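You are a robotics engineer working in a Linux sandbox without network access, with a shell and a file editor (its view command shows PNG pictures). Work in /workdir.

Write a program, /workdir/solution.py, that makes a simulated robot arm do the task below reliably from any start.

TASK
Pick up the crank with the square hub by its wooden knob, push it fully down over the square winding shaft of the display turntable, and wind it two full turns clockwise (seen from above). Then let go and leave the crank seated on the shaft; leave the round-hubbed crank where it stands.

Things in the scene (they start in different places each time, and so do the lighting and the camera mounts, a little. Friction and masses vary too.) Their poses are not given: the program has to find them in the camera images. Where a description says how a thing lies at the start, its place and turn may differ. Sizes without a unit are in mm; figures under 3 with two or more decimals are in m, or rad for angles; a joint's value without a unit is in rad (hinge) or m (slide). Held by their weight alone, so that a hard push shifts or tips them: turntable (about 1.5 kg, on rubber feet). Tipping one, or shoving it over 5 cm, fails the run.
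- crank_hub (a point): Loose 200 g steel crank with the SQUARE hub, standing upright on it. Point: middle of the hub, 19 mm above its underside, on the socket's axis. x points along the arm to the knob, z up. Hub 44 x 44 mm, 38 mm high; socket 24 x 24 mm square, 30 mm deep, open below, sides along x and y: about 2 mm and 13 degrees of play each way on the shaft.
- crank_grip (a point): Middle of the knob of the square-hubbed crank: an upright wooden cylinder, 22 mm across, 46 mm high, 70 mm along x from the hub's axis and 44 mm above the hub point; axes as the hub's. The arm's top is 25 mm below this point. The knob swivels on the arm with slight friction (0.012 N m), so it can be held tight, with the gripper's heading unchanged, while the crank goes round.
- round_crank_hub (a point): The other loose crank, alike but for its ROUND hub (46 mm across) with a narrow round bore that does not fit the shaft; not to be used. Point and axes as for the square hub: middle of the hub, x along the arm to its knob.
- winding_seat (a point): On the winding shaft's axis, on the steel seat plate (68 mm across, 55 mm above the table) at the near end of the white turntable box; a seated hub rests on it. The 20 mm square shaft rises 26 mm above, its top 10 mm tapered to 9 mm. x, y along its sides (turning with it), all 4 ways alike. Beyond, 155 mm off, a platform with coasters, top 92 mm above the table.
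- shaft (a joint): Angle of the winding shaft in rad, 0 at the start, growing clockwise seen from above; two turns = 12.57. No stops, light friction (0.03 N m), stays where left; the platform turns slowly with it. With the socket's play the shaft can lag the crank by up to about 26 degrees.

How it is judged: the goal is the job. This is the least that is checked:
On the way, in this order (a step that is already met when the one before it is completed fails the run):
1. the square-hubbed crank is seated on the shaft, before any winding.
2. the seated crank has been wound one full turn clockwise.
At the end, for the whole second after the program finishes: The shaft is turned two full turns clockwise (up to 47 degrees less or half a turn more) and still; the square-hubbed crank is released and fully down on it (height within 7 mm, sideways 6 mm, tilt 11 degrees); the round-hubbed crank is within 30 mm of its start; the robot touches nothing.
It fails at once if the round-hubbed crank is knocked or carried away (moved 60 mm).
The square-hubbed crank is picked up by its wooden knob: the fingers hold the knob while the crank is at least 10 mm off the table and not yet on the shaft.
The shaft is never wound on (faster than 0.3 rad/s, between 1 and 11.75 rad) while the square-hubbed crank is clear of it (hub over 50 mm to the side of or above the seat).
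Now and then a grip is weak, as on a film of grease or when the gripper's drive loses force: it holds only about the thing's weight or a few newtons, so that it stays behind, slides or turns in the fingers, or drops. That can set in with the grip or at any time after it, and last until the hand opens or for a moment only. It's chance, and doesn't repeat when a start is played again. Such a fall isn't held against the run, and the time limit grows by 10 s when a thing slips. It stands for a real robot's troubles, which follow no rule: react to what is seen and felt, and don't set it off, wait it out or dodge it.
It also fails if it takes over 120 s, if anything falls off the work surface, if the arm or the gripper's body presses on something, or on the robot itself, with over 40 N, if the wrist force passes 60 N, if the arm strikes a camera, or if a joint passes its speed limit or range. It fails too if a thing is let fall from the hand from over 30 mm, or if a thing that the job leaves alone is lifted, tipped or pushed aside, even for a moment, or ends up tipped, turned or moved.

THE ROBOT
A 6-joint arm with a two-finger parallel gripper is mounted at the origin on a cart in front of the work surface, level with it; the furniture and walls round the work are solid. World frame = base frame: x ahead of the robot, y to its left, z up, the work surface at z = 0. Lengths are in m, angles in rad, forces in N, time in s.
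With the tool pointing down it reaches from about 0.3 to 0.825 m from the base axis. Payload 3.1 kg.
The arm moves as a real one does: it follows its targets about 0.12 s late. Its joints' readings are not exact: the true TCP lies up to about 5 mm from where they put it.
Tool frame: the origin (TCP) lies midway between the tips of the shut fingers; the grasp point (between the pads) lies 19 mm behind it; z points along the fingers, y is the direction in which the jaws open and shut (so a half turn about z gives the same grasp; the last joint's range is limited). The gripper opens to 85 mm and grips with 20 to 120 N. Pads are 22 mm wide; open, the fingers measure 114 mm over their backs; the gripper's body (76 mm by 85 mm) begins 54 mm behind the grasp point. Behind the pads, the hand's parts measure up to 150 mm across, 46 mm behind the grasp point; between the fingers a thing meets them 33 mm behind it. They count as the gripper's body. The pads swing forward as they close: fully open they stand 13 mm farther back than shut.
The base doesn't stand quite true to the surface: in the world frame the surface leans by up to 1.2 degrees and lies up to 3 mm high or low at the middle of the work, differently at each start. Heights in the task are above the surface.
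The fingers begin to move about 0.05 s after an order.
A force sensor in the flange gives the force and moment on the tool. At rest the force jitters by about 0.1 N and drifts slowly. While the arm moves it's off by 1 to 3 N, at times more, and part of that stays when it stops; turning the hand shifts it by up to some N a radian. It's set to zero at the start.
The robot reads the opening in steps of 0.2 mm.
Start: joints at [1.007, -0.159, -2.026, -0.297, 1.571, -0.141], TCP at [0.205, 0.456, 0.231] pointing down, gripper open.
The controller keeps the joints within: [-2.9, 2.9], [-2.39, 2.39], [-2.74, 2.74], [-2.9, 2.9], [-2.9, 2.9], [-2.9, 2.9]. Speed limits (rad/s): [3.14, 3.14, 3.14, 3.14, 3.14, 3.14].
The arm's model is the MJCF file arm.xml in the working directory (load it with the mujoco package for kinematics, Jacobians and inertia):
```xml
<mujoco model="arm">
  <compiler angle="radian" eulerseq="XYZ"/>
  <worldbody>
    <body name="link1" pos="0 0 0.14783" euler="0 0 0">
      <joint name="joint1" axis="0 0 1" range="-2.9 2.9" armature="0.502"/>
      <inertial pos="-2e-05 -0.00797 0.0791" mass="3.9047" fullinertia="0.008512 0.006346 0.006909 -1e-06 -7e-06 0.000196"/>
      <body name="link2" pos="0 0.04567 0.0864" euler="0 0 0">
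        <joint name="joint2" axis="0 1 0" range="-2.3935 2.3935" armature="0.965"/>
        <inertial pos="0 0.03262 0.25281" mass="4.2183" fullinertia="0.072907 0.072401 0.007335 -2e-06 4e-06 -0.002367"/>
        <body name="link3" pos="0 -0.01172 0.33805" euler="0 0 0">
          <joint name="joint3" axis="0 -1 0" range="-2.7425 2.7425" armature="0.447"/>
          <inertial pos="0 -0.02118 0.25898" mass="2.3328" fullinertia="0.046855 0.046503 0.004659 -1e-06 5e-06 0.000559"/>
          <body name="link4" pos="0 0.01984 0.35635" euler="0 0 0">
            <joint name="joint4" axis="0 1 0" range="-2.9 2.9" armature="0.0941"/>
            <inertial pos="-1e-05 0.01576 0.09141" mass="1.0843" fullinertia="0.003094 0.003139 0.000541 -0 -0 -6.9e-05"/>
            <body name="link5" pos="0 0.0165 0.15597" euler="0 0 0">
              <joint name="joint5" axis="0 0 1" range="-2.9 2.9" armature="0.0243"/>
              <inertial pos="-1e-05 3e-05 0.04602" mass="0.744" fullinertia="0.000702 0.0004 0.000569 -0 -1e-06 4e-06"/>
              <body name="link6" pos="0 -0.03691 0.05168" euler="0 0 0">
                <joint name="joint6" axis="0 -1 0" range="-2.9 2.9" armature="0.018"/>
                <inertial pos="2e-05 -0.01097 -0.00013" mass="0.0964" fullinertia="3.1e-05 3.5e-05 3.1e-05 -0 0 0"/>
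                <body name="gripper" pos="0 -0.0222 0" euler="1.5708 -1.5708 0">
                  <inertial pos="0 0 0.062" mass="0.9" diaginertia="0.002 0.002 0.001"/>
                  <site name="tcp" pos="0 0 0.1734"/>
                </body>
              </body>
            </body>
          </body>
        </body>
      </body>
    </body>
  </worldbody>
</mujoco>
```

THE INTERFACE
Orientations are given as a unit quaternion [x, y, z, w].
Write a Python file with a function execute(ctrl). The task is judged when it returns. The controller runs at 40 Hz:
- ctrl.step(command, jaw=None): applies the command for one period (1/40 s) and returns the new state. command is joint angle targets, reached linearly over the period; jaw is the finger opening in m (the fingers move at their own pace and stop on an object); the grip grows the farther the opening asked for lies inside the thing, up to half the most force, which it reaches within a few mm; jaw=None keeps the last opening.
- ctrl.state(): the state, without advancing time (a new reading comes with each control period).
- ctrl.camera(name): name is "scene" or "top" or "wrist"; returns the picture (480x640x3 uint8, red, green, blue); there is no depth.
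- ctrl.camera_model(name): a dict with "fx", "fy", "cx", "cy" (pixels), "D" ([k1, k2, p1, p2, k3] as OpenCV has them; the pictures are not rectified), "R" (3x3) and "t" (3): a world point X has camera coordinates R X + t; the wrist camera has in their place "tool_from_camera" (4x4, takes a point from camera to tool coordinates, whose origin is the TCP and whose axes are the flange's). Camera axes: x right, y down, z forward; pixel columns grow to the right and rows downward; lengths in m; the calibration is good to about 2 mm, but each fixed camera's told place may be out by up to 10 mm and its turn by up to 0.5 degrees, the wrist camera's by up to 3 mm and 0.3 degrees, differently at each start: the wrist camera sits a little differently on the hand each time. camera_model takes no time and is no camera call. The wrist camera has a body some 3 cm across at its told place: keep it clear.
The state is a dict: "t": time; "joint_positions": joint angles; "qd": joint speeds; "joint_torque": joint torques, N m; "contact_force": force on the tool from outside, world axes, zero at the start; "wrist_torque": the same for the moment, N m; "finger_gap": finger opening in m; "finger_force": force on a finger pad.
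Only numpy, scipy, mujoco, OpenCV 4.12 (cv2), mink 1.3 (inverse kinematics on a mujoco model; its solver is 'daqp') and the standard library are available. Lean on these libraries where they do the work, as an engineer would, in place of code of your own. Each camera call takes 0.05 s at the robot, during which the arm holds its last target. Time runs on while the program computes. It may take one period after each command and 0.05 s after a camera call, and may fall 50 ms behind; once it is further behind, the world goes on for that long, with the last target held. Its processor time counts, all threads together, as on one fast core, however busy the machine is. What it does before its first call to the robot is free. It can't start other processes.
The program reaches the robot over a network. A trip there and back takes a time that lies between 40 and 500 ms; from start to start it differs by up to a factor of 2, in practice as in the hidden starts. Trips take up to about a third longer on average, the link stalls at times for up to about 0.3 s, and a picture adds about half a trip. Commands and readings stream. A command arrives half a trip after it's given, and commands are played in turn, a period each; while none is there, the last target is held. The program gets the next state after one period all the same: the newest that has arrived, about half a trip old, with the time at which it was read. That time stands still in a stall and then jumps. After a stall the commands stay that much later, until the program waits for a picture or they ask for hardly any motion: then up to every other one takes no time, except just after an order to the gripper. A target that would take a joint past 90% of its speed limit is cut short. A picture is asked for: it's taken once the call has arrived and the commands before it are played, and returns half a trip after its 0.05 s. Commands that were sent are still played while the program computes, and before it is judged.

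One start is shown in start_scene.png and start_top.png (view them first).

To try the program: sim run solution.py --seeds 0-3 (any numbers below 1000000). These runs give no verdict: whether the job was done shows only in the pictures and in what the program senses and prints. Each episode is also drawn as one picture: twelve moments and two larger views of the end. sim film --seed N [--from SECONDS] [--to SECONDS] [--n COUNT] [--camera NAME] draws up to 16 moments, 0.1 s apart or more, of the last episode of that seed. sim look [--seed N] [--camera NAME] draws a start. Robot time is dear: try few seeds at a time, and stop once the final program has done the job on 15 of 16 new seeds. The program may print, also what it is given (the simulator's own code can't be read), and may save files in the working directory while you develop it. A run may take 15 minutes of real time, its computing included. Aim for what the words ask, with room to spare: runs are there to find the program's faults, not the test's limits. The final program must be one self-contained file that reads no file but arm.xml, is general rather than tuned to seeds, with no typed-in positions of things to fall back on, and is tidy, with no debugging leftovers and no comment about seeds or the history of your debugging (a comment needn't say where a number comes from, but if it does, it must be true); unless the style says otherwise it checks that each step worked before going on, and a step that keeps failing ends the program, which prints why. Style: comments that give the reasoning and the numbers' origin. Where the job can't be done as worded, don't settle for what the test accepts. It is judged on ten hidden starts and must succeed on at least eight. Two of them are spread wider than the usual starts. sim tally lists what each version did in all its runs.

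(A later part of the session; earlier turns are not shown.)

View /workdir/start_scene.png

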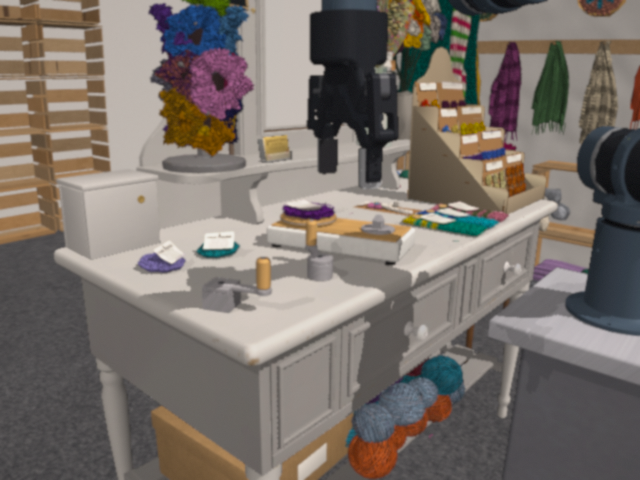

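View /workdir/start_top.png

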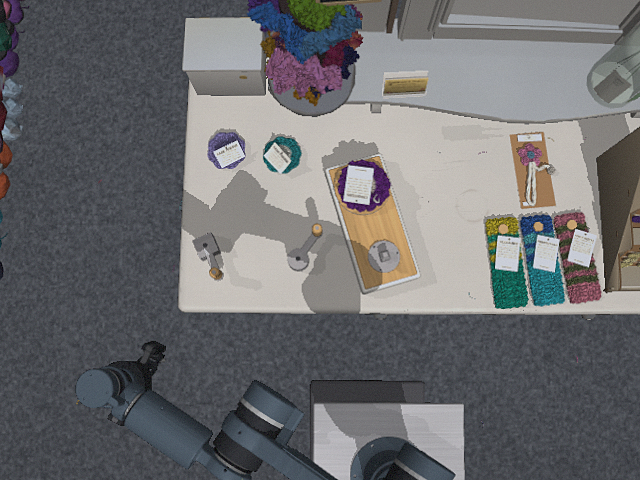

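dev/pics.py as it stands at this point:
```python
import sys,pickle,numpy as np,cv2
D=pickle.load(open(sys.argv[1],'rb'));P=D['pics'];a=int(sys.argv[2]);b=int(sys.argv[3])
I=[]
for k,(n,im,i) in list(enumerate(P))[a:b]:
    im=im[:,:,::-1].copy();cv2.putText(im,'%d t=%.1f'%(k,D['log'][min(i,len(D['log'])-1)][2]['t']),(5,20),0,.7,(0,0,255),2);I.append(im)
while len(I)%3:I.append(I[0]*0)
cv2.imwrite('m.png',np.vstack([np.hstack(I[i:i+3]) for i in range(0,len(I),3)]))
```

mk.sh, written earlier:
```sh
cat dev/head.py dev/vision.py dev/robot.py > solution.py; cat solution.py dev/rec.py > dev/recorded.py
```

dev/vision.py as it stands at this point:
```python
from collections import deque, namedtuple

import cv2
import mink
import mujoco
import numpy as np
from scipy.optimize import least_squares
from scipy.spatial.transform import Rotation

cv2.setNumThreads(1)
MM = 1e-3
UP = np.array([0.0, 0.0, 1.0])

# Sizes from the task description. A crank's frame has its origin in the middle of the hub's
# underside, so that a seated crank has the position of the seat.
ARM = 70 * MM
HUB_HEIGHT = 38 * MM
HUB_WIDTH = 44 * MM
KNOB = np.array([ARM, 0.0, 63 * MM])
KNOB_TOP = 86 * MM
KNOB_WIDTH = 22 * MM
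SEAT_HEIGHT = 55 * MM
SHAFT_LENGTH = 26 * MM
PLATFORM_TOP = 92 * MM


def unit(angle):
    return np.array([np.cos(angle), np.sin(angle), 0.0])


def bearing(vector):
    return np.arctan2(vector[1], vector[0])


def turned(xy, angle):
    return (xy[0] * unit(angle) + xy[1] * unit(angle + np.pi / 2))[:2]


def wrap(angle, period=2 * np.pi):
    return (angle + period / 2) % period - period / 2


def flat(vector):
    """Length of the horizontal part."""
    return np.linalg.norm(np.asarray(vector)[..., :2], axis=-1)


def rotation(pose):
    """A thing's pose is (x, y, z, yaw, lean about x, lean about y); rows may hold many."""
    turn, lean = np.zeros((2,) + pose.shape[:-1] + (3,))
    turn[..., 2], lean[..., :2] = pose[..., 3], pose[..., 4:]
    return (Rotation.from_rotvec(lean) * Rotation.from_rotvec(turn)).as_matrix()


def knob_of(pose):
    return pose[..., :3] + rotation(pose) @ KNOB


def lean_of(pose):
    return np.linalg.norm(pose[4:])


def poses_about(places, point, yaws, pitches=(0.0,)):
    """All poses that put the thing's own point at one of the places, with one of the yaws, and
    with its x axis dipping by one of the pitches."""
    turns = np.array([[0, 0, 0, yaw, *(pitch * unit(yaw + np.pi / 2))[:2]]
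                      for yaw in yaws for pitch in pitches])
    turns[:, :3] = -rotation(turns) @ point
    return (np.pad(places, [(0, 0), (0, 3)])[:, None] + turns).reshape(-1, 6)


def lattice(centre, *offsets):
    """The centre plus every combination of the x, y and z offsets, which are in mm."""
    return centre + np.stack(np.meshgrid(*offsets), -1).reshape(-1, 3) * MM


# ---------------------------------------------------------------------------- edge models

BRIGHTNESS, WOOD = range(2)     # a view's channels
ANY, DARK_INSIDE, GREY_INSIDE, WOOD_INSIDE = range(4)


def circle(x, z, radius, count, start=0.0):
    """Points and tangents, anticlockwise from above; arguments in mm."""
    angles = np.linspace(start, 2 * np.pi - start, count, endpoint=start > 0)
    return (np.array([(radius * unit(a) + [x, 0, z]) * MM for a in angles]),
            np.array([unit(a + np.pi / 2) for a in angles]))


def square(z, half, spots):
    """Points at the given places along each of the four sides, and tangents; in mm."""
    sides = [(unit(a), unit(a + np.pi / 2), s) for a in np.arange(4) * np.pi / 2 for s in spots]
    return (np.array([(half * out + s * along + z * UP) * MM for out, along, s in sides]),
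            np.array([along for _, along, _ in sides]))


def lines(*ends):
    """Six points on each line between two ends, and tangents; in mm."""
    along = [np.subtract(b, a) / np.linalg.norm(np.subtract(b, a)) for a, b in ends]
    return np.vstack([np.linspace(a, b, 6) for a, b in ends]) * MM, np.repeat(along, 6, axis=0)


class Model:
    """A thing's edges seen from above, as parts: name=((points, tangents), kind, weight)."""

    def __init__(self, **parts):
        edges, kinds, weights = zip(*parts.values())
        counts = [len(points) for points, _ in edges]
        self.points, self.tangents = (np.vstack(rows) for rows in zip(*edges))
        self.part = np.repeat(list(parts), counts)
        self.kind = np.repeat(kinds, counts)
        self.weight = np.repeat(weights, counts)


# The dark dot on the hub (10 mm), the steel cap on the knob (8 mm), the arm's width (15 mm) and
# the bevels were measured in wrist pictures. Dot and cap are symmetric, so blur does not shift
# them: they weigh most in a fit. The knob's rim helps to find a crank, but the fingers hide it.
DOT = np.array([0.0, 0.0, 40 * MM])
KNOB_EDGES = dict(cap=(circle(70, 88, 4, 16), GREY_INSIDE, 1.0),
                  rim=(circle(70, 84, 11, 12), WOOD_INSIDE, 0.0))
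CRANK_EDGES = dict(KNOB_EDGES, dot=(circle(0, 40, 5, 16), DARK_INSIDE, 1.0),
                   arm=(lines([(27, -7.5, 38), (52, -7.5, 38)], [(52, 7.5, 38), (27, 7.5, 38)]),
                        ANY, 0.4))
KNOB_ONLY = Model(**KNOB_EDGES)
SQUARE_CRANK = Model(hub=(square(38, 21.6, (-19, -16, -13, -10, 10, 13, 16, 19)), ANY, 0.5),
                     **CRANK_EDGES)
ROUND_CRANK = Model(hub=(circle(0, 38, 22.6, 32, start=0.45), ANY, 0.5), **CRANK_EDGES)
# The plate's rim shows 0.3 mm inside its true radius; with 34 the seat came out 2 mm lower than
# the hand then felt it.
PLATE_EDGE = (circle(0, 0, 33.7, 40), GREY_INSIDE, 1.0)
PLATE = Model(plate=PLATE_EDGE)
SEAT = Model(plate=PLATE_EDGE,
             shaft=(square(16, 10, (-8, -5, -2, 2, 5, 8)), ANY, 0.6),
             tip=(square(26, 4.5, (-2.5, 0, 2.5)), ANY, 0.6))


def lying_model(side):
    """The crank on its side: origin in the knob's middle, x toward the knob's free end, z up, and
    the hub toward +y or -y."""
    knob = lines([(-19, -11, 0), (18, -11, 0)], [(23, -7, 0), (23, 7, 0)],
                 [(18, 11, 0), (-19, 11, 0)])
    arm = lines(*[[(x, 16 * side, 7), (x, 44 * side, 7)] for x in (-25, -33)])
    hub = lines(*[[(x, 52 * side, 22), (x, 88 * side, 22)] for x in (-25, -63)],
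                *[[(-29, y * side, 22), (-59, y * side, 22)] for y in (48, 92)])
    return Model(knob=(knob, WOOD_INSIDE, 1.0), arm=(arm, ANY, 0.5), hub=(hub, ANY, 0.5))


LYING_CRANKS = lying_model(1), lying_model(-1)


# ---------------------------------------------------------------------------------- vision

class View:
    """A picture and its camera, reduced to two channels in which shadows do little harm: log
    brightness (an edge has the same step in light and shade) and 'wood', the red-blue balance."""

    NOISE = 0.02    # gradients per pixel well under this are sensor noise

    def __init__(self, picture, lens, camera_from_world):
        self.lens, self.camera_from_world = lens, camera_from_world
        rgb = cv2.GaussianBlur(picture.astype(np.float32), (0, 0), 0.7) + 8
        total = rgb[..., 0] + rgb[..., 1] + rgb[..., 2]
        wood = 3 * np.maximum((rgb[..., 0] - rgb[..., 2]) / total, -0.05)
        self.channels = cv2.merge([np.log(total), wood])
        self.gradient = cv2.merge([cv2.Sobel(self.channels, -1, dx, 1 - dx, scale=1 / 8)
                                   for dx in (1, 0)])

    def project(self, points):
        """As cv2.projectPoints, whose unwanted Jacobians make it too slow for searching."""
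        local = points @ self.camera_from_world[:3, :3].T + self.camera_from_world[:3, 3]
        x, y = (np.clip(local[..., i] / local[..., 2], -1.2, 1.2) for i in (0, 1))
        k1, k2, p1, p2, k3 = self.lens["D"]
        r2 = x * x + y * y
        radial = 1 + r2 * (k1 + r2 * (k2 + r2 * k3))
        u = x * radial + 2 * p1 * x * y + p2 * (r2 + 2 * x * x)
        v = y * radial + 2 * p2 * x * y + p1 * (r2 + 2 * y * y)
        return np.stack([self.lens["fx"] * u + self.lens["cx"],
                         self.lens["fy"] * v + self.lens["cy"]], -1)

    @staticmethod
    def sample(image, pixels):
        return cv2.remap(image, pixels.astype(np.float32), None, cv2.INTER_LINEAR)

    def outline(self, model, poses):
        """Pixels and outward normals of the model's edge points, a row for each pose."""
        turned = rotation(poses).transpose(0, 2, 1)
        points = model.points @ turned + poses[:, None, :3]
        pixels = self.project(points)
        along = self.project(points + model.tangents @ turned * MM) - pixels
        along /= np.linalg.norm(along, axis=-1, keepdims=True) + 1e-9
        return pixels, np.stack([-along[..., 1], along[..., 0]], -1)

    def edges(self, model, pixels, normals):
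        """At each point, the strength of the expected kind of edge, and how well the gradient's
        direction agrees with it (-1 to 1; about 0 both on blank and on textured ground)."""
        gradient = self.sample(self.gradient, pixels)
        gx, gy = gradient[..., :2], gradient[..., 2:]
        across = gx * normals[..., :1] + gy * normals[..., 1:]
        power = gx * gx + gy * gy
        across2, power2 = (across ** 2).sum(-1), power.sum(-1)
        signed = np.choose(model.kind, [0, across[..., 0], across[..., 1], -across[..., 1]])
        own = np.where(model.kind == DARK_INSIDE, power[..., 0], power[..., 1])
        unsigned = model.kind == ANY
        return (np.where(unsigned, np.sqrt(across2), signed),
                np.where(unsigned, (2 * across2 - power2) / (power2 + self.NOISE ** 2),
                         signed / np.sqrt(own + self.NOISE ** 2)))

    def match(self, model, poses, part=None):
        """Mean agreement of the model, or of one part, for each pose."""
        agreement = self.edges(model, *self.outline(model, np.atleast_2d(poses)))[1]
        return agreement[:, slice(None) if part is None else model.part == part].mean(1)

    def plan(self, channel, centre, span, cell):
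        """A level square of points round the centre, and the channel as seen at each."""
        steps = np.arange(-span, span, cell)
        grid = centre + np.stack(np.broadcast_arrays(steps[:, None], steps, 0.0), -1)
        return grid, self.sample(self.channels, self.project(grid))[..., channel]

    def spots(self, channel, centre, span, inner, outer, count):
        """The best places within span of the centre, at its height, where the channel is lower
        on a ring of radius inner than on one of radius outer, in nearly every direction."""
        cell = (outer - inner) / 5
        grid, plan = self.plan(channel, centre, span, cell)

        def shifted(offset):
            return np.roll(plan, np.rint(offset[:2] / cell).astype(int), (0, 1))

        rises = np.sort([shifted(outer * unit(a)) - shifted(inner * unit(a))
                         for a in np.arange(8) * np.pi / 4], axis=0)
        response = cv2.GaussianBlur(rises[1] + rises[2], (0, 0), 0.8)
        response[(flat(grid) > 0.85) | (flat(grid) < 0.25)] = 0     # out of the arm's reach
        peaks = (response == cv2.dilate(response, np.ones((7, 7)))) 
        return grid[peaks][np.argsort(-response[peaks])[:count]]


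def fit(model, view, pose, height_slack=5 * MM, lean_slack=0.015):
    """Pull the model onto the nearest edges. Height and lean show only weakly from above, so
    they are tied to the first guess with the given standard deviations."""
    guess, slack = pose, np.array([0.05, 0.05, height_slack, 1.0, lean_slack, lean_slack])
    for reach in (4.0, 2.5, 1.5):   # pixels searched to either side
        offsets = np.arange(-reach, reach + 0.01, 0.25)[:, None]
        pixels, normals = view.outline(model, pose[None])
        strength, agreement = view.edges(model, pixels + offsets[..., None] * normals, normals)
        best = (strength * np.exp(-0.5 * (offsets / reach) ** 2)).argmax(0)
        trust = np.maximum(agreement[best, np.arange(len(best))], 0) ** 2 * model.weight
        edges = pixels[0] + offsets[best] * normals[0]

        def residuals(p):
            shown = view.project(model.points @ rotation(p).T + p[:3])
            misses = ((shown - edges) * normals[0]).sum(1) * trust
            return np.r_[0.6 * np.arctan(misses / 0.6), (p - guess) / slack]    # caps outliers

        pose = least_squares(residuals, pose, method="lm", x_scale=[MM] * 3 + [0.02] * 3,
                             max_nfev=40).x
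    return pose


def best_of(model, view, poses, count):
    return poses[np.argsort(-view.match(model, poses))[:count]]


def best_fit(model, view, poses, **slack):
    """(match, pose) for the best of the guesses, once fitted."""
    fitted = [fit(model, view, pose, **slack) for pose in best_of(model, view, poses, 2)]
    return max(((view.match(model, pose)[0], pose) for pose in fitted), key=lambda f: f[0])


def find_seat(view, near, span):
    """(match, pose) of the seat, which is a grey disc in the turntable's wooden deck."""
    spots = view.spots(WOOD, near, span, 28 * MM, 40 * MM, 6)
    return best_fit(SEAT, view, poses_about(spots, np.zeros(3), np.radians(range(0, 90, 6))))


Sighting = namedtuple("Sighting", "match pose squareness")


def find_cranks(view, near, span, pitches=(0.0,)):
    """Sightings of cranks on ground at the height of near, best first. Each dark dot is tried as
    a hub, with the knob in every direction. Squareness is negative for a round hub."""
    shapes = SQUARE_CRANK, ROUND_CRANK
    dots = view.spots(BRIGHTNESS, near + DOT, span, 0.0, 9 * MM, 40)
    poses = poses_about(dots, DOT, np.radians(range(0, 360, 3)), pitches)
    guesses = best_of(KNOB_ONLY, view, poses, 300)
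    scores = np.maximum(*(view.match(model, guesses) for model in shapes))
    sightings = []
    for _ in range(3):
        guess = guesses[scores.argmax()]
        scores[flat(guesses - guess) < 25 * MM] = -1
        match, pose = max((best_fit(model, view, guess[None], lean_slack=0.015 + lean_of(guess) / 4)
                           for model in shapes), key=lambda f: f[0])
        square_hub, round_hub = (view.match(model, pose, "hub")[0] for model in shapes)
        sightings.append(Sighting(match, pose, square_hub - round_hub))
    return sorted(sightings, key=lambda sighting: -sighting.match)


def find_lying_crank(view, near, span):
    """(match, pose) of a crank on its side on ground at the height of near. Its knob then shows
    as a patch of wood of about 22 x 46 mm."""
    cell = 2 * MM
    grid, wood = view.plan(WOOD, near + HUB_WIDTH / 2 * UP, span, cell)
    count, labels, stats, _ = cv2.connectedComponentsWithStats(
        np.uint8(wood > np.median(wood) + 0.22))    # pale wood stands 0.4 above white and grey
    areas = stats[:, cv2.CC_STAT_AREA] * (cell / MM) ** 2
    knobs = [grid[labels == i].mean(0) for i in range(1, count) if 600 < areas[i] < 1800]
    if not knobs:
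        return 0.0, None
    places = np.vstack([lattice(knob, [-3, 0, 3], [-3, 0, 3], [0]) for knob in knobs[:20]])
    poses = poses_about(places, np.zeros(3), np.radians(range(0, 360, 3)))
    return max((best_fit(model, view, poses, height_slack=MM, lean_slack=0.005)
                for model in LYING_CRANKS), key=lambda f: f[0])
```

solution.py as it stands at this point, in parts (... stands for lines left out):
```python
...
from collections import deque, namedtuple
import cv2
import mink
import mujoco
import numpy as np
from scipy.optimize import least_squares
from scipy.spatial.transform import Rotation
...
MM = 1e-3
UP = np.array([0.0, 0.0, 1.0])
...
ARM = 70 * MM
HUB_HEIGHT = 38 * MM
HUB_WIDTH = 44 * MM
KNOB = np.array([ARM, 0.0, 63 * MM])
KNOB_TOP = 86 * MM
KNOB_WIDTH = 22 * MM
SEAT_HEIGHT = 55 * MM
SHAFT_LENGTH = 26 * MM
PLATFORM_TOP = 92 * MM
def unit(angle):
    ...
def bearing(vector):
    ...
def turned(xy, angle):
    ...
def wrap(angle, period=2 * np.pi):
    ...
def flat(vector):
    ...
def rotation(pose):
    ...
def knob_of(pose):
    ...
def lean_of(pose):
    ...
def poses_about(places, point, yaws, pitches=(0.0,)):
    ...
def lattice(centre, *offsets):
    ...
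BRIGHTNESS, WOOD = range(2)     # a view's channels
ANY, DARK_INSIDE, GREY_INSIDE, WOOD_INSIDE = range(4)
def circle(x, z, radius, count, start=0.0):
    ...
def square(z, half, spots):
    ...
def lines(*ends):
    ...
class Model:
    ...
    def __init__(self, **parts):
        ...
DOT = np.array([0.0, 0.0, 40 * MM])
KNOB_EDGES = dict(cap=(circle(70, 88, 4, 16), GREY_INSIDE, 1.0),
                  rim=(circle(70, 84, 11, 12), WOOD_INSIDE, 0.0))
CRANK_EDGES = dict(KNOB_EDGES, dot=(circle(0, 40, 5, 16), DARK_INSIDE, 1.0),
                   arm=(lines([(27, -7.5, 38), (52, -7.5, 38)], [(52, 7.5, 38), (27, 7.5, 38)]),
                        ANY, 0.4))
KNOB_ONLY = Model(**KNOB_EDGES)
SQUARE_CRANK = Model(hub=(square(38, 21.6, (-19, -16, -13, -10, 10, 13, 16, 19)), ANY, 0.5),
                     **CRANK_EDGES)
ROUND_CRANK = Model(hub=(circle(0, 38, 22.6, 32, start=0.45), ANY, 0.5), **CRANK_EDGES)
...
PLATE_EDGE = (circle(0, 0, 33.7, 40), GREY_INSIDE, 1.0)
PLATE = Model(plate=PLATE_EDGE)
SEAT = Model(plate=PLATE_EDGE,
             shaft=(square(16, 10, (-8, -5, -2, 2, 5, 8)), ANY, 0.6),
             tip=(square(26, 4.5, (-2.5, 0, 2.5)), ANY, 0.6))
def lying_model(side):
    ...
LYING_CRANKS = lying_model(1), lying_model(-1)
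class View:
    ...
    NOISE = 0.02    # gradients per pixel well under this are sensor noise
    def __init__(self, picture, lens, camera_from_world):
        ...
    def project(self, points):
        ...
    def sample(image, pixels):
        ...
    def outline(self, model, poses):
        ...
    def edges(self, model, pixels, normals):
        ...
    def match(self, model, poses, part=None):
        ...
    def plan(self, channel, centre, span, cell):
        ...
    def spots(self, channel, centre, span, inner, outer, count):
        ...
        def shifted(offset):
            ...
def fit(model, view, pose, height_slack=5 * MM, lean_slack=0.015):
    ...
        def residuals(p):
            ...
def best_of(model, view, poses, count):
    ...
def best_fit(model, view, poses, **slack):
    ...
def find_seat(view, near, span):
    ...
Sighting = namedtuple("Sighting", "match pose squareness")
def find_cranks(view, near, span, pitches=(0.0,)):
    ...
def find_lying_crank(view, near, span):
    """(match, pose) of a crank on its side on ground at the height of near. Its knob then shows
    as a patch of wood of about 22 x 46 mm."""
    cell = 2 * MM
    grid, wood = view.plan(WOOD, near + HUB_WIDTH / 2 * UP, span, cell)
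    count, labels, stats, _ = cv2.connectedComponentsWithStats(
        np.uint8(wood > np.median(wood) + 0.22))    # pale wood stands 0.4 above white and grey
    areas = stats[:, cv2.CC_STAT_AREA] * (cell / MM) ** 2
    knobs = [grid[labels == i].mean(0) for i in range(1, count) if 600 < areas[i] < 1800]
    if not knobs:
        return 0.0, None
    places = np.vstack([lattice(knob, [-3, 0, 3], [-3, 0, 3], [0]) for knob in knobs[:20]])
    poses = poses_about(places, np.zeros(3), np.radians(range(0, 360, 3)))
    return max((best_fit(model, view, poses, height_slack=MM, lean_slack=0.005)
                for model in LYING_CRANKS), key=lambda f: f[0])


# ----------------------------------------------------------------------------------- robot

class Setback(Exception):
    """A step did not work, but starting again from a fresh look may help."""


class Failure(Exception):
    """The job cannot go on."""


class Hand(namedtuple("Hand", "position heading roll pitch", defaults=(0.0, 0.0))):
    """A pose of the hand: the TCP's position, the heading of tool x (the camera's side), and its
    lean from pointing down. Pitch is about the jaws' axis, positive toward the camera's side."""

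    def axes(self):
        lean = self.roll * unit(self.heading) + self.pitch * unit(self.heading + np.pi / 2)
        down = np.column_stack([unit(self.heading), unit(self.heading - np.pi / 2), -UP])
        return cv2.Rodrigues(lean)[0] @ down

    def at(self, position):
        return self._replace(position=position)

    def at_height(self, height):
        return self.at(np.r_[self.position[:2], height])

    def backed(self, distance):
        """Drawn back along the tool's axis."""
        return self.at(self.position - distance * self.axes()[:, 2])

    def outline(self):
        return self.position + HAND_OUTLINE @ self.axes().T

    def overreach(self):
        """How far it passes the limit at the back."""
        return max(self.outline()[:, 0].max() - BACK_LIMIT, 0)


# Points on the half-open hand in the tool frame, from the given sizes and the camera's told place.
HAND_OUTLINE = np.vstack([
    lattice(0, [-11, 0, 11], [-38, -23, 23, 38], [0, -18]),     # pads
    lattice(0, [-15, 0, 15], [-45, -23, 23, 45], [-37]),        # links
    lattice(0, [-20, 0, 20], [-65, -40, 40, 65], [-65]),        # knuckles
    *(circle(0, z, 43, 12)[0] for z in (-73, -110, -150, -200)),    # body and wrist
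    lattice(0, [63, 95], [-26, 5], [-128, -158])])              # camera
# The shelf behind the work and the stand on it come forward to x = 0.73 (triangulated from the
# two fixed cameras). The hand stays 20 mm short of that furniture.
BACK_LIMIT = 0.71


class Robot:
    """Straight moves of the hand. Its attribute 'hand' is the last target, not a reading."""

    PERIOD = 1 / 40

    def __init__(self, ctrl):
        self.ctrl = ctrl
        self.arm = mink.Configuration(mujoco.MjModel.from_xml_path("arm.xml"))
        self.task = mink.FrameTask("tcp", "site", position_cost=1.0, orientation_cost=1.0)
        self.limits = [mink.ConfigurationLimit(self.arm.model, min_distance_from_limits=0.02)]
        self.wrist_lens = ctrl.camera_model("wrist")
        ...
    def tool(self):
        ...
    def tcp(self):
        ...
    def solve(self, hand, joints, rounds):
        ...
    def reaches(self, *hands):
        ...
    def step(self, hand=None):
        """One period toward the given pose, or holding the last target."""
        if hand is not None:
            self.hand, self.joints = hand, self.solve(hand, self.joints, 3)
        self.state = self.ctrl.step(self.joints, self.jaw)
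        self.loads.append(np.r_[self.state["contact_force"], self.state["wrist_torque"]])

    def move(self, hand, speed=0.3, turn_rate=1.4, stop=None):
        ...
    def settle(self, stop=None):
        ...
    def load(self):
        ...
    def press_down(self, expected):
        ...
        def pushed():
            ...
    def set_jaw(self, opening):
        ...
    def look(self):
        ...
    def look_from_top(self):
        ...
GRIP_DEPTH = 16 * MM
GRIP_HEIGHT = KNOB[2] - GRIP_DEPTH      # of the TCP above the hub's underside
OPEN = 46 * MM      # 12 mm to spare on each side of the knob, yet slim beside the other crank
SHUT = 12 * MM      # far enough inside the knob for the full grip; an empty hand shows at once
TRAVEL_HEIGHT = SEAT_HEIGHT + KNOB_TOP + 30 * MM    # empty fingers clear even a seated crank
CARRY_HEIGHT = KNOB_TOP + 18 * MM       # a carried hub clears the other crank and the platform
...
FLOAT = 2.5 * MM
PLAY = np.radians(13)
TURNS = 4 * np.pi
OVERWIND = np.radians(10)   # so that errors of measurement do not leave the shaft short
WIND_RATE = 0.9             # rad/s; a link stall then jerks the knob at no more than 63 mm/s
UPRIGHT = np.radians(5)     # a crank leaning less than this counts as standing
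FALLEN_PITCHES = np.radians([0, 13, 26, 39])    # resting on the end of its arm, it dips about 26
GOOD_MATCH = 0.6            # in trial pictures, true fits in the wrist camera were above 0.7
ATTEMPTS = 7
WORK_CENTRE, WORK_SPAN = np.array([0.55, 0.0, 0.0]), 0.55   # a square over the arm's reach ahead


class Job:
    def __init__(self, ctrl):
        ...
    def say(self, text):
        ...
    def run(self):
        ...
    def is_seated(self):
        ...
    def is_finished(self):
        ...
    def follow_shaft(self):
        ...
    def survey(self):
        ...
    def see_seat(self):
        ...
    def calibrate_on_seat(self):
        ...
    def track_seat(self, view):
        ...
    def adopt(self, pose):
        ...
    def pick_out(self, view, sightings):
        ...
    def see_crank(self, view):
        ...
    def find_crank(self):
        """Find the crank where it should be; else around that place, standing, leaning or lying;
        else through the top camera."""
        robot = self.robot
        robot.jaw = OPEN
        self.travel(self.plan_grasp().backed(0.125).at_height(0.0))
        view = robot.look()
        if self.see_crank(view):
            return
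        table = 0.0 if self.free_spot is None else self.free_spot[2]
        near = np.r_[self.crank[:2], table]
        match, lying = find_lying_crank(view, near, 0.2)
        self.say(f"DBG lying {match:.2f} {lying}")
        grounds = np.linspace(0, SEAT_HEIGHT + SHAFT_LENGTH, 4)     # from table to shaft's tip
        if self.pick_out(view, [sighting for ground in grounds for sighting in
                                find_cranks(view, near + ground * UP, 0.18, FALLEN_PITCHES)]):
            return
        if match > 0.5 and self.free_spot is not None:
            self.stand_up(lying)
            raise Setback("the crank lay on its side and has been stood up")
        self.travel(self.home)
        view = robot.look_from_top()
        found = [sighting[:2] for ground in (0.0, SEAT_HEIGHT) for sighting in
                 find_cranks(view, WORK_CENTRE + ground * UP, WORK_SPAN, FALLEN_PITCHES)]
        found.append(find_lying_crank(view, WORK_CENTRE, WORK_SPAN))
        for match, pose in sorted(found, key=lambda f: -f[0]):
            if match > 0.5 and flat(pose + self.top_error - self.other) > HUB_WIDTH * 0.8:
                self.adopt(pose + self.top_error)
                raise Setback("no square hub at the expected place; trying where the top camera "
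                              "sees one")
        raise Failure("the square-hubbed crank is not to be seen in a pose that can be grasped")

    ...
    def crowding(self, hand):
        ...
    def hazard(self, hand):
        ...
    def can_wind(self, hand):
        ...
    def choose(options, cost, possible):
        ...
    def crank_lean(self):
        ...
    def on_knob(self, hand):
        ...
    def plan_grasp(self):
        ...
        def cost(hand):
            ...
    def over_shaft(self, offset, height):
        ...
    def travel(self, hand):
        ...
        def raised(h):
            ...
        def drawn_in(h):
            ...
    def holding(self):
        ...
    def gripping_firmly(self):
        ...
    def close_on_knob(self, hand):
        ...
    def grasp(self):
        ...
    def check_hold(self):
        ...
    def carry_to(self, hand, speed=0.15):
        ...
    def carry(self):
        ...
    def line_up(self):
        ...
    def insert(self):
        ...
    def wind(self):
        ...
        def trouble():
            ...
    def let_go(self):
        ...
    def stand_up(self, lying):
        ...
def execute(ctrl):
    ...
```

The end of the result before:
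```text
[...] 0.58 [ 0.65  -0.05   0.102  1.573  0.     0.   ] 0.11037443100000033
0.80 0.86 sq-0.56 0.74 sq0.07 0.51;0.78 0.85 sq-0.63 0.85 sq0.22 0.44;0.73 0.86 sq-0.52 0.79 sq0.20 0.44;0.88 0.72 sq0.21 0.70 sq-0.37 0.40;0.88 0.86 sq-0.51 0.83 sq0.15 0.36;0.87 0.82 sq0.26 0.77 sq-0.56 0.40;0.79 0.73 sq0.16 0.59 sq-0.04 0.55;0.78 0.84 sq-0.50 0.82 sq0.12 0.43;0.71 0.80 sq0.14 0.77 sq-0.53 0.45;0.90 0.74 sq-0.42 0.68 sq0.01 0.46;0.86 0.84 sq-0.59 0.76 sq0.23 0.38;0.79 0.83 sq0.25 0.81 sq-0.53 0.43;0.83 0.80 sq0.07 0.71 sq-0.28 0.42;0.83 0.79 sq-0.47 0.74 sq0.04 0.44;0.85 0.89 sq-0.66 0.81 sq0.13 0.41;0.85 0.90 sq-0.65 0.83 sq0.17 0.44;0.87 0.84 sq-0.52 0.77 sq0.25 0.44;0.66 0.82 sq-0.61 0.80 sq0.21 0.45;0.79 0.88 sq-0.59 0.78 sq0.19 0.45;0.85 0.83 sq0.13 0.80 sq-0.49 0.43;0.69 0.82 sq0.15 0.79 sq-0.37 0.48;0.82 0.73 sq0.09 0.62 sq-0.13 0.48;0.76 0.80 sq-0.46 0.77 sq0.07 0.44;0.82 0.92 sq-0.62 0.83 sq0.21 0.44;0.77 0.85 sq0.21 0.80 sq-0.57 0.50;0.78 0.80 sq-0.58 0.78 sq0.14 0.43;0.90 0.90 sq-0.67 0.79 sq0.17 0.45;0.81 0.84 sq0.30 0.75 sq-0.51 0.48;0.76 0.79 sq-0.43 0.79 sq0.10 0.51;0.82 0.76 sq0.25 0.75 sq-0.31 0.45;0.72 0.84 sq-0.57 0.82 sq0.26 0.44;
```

```bash
cd /workdir; cat > dev/t7.py <<'E'
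import pickle,sys,time;sys.path.insert(0,'.')
from solution import *
M=pickle.load(open('data/ex2.pkl','rb'))['M']
T=np.eye(4);T[:3,:3]=M['top']['R'];T[:3,3]=M['top']['t']
for f in ['start_top.png']+[f'pics/look_{i}.png' for i in list(range(1,7))+list(range(8,32))]:
    v=View(cv2.imread(f)[:,:,::-1],M['top'],T)
    print(' | '.join('%.2f (%.2f %.2f) '%(c.match,*c.pose[:2])+' '.join('%.2f'%v.match(SQUARE_CRANK,c.pose,p)[0] for p in('dot','cap','rim')) for c in find_cranks(v,WORK_CENTRE,.55)[1:]))
E
python dev/t7.py
```

```text
0.74 (0.46 0.40) 0.97 0.96 0.90 | 0.51 (0.54 -0.29) 0.76 0.34 0.51
0.85 (0.52 0.15) 0.99 0.99 0.92 | 0.44 (0.48 0.38) 0.60 1.00 0.93
0.79 (0.45 0.35) 0.99 0.98 0.94 | 0.44 (0.10 0.32) 0.91 0.43 0.22
0.70 (0.43 0.21) 0.99 0.99 0.94 | 0.40 (0.49 0.24) 0.75 0.72 -0.01
0.83 (0.51 0.29) 0.99 0.99 0.94 | 0.36 (0.33 -0.10) 0.77 0.62 0.14
0.77 (0.37 0.25) 0.97 0.99 0.93 | 0.40 (0.41 -0.51) 0.83 0.84 0.38
0.59 (0.46 0.20) 0.99 0.99 0.98 | 0.55 (0.52 0.22) 0.76 0.99 0.98
0.82 (0.39 0.35) 0.99 0.99 0.97 | 0.43 (0.66 -0.05) 0.75 0.57 0.29
0.77 (0.41 0.36) 0.99 0.99 0.93 | 0.45 (0.07 0.32) 0.96 0.44 0.28
0.68 (0.57 0.31) 0.98 0.87 0.87 | 0.46 (0.34 -0.44) 0.85 0.67 0.56
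0.76 (0.48 0.29) 0.99 0.99 0.98 | 0.38 (0.08 0.32) 0.78 0.37 0.05
0.81 (0.41 0.41) 0.99 0.98 0.86 | 0.43 (0.41 0.39) 0.57 0.99 0.88
0.71 (0.48 0.41) 1.00 0.99 0.98 | 0.42 (0.36 -0.47) 0.92 0.51 0.42
0.74 (0.52 0.15) 0.98 0.99 0.92 | 0.44 (0.64 -0.02) 0.69 0.66 0.25
0.81 (0.39 0.16) 0.99 0.99 0.98 | 0.41 (0.08 0.32) 0.87 0.41 0.17
0.83 (0.39 0.18) 0.98 0.99 0.98 | 0.44 (0.47 0.33) 0.67 0.99 0.92
0.77 (0.42 0.28) 0.99 0.99 0.97 | 0.44 (0.36 -0.45) 0.89 0.62 0.49
0.80 (0.42 0.38) 0.99 0.99 0.86 | 0.45 (0.56 -0.28) 0.69 0.21 0.32
0.78 (0.46 0.41) 0.99 0.99 0.97 | 0.45 (0.32 -0.43) 0.89 0.74 0.51
0.80 (0.39 0.39) 0.99 0.99 0.87 | 0.43 (0.57 -0.04) 0.71 0.60 0.05
0.79 (0.42 0.41) 0.99 0.99 0.88 | 0.48 (0.55 -0.28) 0.53 0.24 0.48
0.62 (0.49 0.18) 1.00 0.99 0.92 | 0.48 (0.37 -0.47) 0.89 0.82 0.46
0.77 (0.43 0.29) 0.99 0.97 0.96 | 0.44 (0.09 0.33) 0.91 0.42 0.02
0.83 (0.41 0.26) 0.98 0.99 0.96 | 0.44 (0.35 -0.45) 0.90 0.65 0.42
0.80 (0.49 0.35) 0.99 0.99 0.92 | 0.50 (0.36 -0.43) 0.84 0.79 0.53
0.78 (0.39 0.23) 0.99 0.99 0.97 | 0.43 (0.37 -0.44) 0.90 0.65 0.34
0.79 (0.49 0.15) 0.99 0.99 0.93 | 0.45 (0.58 -0.08) 0.89 0.39 0.11
0.75 (0.48 0.19) 0.99 0.99 0.97 | 0.48 (0.55 -0.29) 0.80 0.28 0.42
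0.79 (0.53 0.21) 0.97 0.99 0.89 | 0.51 (0.54 0.34) 0.79 0.99 0.90
0.75 (0.46 0.25) 0.99 0.99 0.94 | 0.45 (0.53 0.25) 0.81 0.85 -0.02
0.82 (0.41 0.06) 0.99 0.99 0.98 | 0.44 (0.34 -0.47) 0.89 0.60 0.37
```

```bash
cd /workdir; python - <<'E'
def rep(a,b):
    global s
    assert s.count(a)==1,a
    s=s.replace(a,b)
s=open('dev/vision.py').read()
rep('''        sightings.append(Sighting(match, pose,''','''        # Outlines can be faint on a real crank, and found by chance; dot and cap never are.
        match *= min(view.match(SQUARE_CRANK, pose, part)[0] for part in ("dot", "cap"))
        sightings.append(Sighting(match, pose,''')
rep("        # Outlines can be faint on a real crank, and found by chance; dot and cap never are.\n","        # Other things have outlines too, but hardly both a clear dot and a clear cap.\n")
open('dev/vision.py','w').write(s)
s=open('dev/robot.py').read()
rep('''        if hand is not None:
            self.hand, self.joints = hand, self.solve(hand, self.joints, 3)
        self.state = self.ctrl.step(self.joints, self.jaw)
''','''        previous = self.joints
        if hand is not None:
            self.hand, self.joints = hand, self.solve(hand, self.joints, 3)
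        periods = 1 + int(np.abs(self.joints - previous).max() / (self.JOINT_SPEED * self.PERIOD))
        for joints in np.linspace(previous, self.joints, periods + 1)[1:]:
            self.state = self.ctrl.step(joints, self.jaw)
''')
rep('''"""One period toward the given pose, or holding the last target."""''','''"""One period toward the given pose (more if a joint would be too fast), or holding."""''')
rep("    PERIOD = 1 / 40\n","    PERIOD = 1 / 40\n    JOINT_SPEED = 2.4   # rad/s, about three quarters of the limit\n")
rep("GOOD_MATCH = 0.6            # in trial pictures, true fits in the wrist camera were above 0.7","GOOD_MATCH = 0.55           # in trial pictures, true fits in the wrist camera were about 0.7 to 0.9")
rep("if match > 0.5 and flat(pose","if match > 0.45 and flat(pose")
open('dev/robot.py','w').write(s)
E
sh dev/mk.sh; F='DBG \(top\|seat\|plate\)'; (sim run dev/f_drop.py --seeds 14-15 | grep -v "$F");  sim run dev/f_shaft.py --seeds 16 | grep -v "$F"
```

```text
seed 14: stopped at 40.12 s: the arm or the gripper's body pressed on something with over 40 N (arm wrist2 on scrunchie_stand_c0) (40.12 s, 4.6 s of it while the program computed)
  peaks (forces smoothed over 0.04 s; joint_speed as a share of its limit): {'wrist_N': 3.91, 'joint_speed': 0.7}
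  printed:
     11.4 s  DBG crank [(0.83, array([ 0.4574,  0.2842, -0.0019,  0.048 , -0.0008, -0.0075]), 0.48)]
     13.1 s  DBG crank [(0.84, array([ 0.4556,  0.2858, -0.0009,  0.0532,  0.0011, -0.0112]), 0.48)]
     15.6 s  DBG grasped 0.020615 59 [ 0.5248  0.2894  0.0469 -1.5252  0.      0.    ] crowd 0.0000
     17.1 s  DBG hold 0.80 [ 0.4557  0.2849  0.0156  0.0383  0.0041 -0.0181] knob-mid [-0.1135 -2.014   2.911 ] ff 59
    FAULT drop 18.5833
     19.1 s  setback: the crank has left the fingers
     22.0 s  DBG crank []
     22.0 s  DBG lying 0.82 [ 0.5289  0.1778  0.0216  3.7809  0.0001 -0.0002]
     22.0 s  DBG crank [(0.73, array([ 0.4544,  0.4128, -0.0042,  6.1611,  0.0001, -0.0129]), -0.6)]
     22.0 s  DBG stand up [ 0.533   0.1808  0.013   0.6393  0.     -0.5236] [ 0.5154  0.2724  0.0571 -0.2198  0.      1.0472] 0 0
     29.8 s  DBG grasped 0.02015 58 [ 0.533   0.1808  0.013   0.6393  0.     -0.5236] crowd 0.0000
    data/r_8683687.pkl
seed 15: ran (63.99 s, 3.24 s of it while the program computed)
  peaks (forces smoothed over 0.04 s; joint_speed as a share of its limit): {'wrist_N': 8.06, 'joint_speed': 0.69}
  printed:
     10.3 s  DBG crank [(0.9, array([ 0.4245,  0.3186,  0.0001,  0.3277,  0.005 , -0.0041]), 0.46)]
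     12.1 s  DBG crank [(0.86, array([ 0.4237,  0.3183,  0.0008,  0.3261,  0.0069, -0.0065]), 0.4)]
     14.7 s  DBG grasped 0.020615 59 [ 0.4896  0.3403  0.0484 -1.2678  0.      0.    ] crowd 0.0000
     16.2 s  DBG hold 0.76 [ 0.4237  0.3177  0.0175  0.3223  0.0211 -0.0109] knob-mid [-0.0224 -1.6893  3.0538] ff 59
    FAULT drop 17.5333
     18.0 s  setback: the crank has left the fingers
     20.8 s  DBG crank [(0.79, array([0.4781, 0.3077, 0.0003, 6.1139, 0.0115, 0.0081]), 0.28)]
     23.6 s  DBG crank [(0.84, array([ 0.4786,  0.3062,  0.0017,  6.1087,  0.0123, -0.0053]), 0.36)]
     26.1 s  DBG grasped 0.02046 59 [ 0.5472  0.2933  0.0489 -1.7556  0.      0.    ] crowd 0.0000
     27.6 s  DBG hold 0.81 [ 0.4787  0.3063  0.0182 -0.1837  0.017  -0.0156] knob-mid [-0.5942 -0.6807  2.453 ] ff 59
     31.8 s  DBG hold 0.84 [ 0.4942 -0.0214  0.1036 -0.2727  0.0172 -0.0169] knob-mid [-0.6302 -0.3384  2.0427] ff 59
     40.2 s  DBG touch 0.09923890890571574 expected 0.10046292319246714
     41.2 s  DBG hold 0.87 [ 0.4953 -0.0224  0.0543 -0.2786  0.0175 -0.0104] knob-mid [-0.5521 -0.6228  2.6079] ff 60
     41.2 s  crank seated; winding
     62.3 s  DBG crank [(0.86, array([ 0.4964, -0.0209,  0.0529,  5.6048,  0.0105, -0.0097]), 0.46)]
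     62.3 s  crank stands -1.8 mm above the seat, shaft wound 730 degrees
     62.3 s  done
    data/r_8146101.pkl
seed 14 drawn, picture: /workdir/pics/film_12_14.png
seed 15 drawn, picture: /workdir/pics/film_12_15.png
2 run
seed 16: ran (61.68 s, 6.8 s of it while the program computed)
  peaks (forces smoothed over 0.04 s; joint_speed as a share of its limit): {'wrist_N': 8.77, 'joint_speed': 0.7}
  printed:
     10.4 s  DBG crank [(0.9, array([ 0.547 ,  0.156 ,  0.0048,  0.4264, -0.0056,  0.0011]), 0.41)]
     12.0 s  DBG crank [(0.9, array([ 0.5467,  0.1574,  0.0058,  0.4245,  0.    , -0.0022]), 0.53)]
     14.4 s  DBG grasped 0.02046 59 [ 0.6103  0.1863  0.053  -1.1305  0.      0.    ] crowd 0.0000
     15.8 s  DBG hold 0.81 [ 0.5467  0.1577  0.0201  0.4218  0.0055 -0.0065] knob-mid [-0.0816 -0.1268  0.0132] ff 59
     19.1 s  DBG hold 0.83 [ 0.478  -0.0445  0.1044 -0.0699  0.0022 -0.0092] knob-mid [-0.0883 -0.3385  0.4903] ff 59
    FAULT shaft 19.7667
     21.1 s  DBG touch 0.1424016709691267 expected 0.11078012680056862
     21.1 s  the hub stuck 32 mm above the seat
     21.1 s  setback: the crank has left the fingers
     24.3 s  DBG crank []
     24.3 s  DBG lying 0.24 [ 0.5379 -0.2261  0.028   3.1711 -0.0002 -0.0002]
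     24.3 s  DBG crank []
     29.9 s  setback: no square hub at the expected place; trying where the top camera sees one
     34.5 s  DBG crank [(0.81, array([ 0.4796, -0.0446,  0.0615,  6.1769, -0.0076, -0.0017]), 0.52)]
     34.5 s  crank stands -2.1 mm above the seat, shaft wound 0 degrees
     35.6 s  DBG crank [(0.78, array([ 0.4794, -0.0455,  0.062 ,  6.1742, -0.0077, -0.0019]), 0.56)]
     38.4 s  DBG grasped 0.02046 59 [ 0.5488 -0.0527  0.1092  1.4815  0.      0.    ] crowd 0.0000
     39.2 s  DBG hold 0.85 [ 0.4786 -0.0449  0.0635 -0.1006 -0.015  -0.0009] knob-mid [0.6215 1.4642 1.3797] ff 59
     39.2 s  crank seated; winding
     60.0 s  DBG crank [(0.88, array([ 0.4784, -0.0443,  0.0615,  5.8031, -0.0057,  0.0001]), 0.51)]
     60.0 s  crank stands -2.2 mm above the seat, shaft wound 730 degrees
     60.0 s  done
    data/r_7365762.pkl
seed 16 drawn, picture: /workdir/pics/film_13_16.png
1 run
```

```bash
cd /workdir; python dev/pics.py data/r_7365762.pkl 6 9
```

View /workdir/m.png

View /workdir/pics/film_12_14.png

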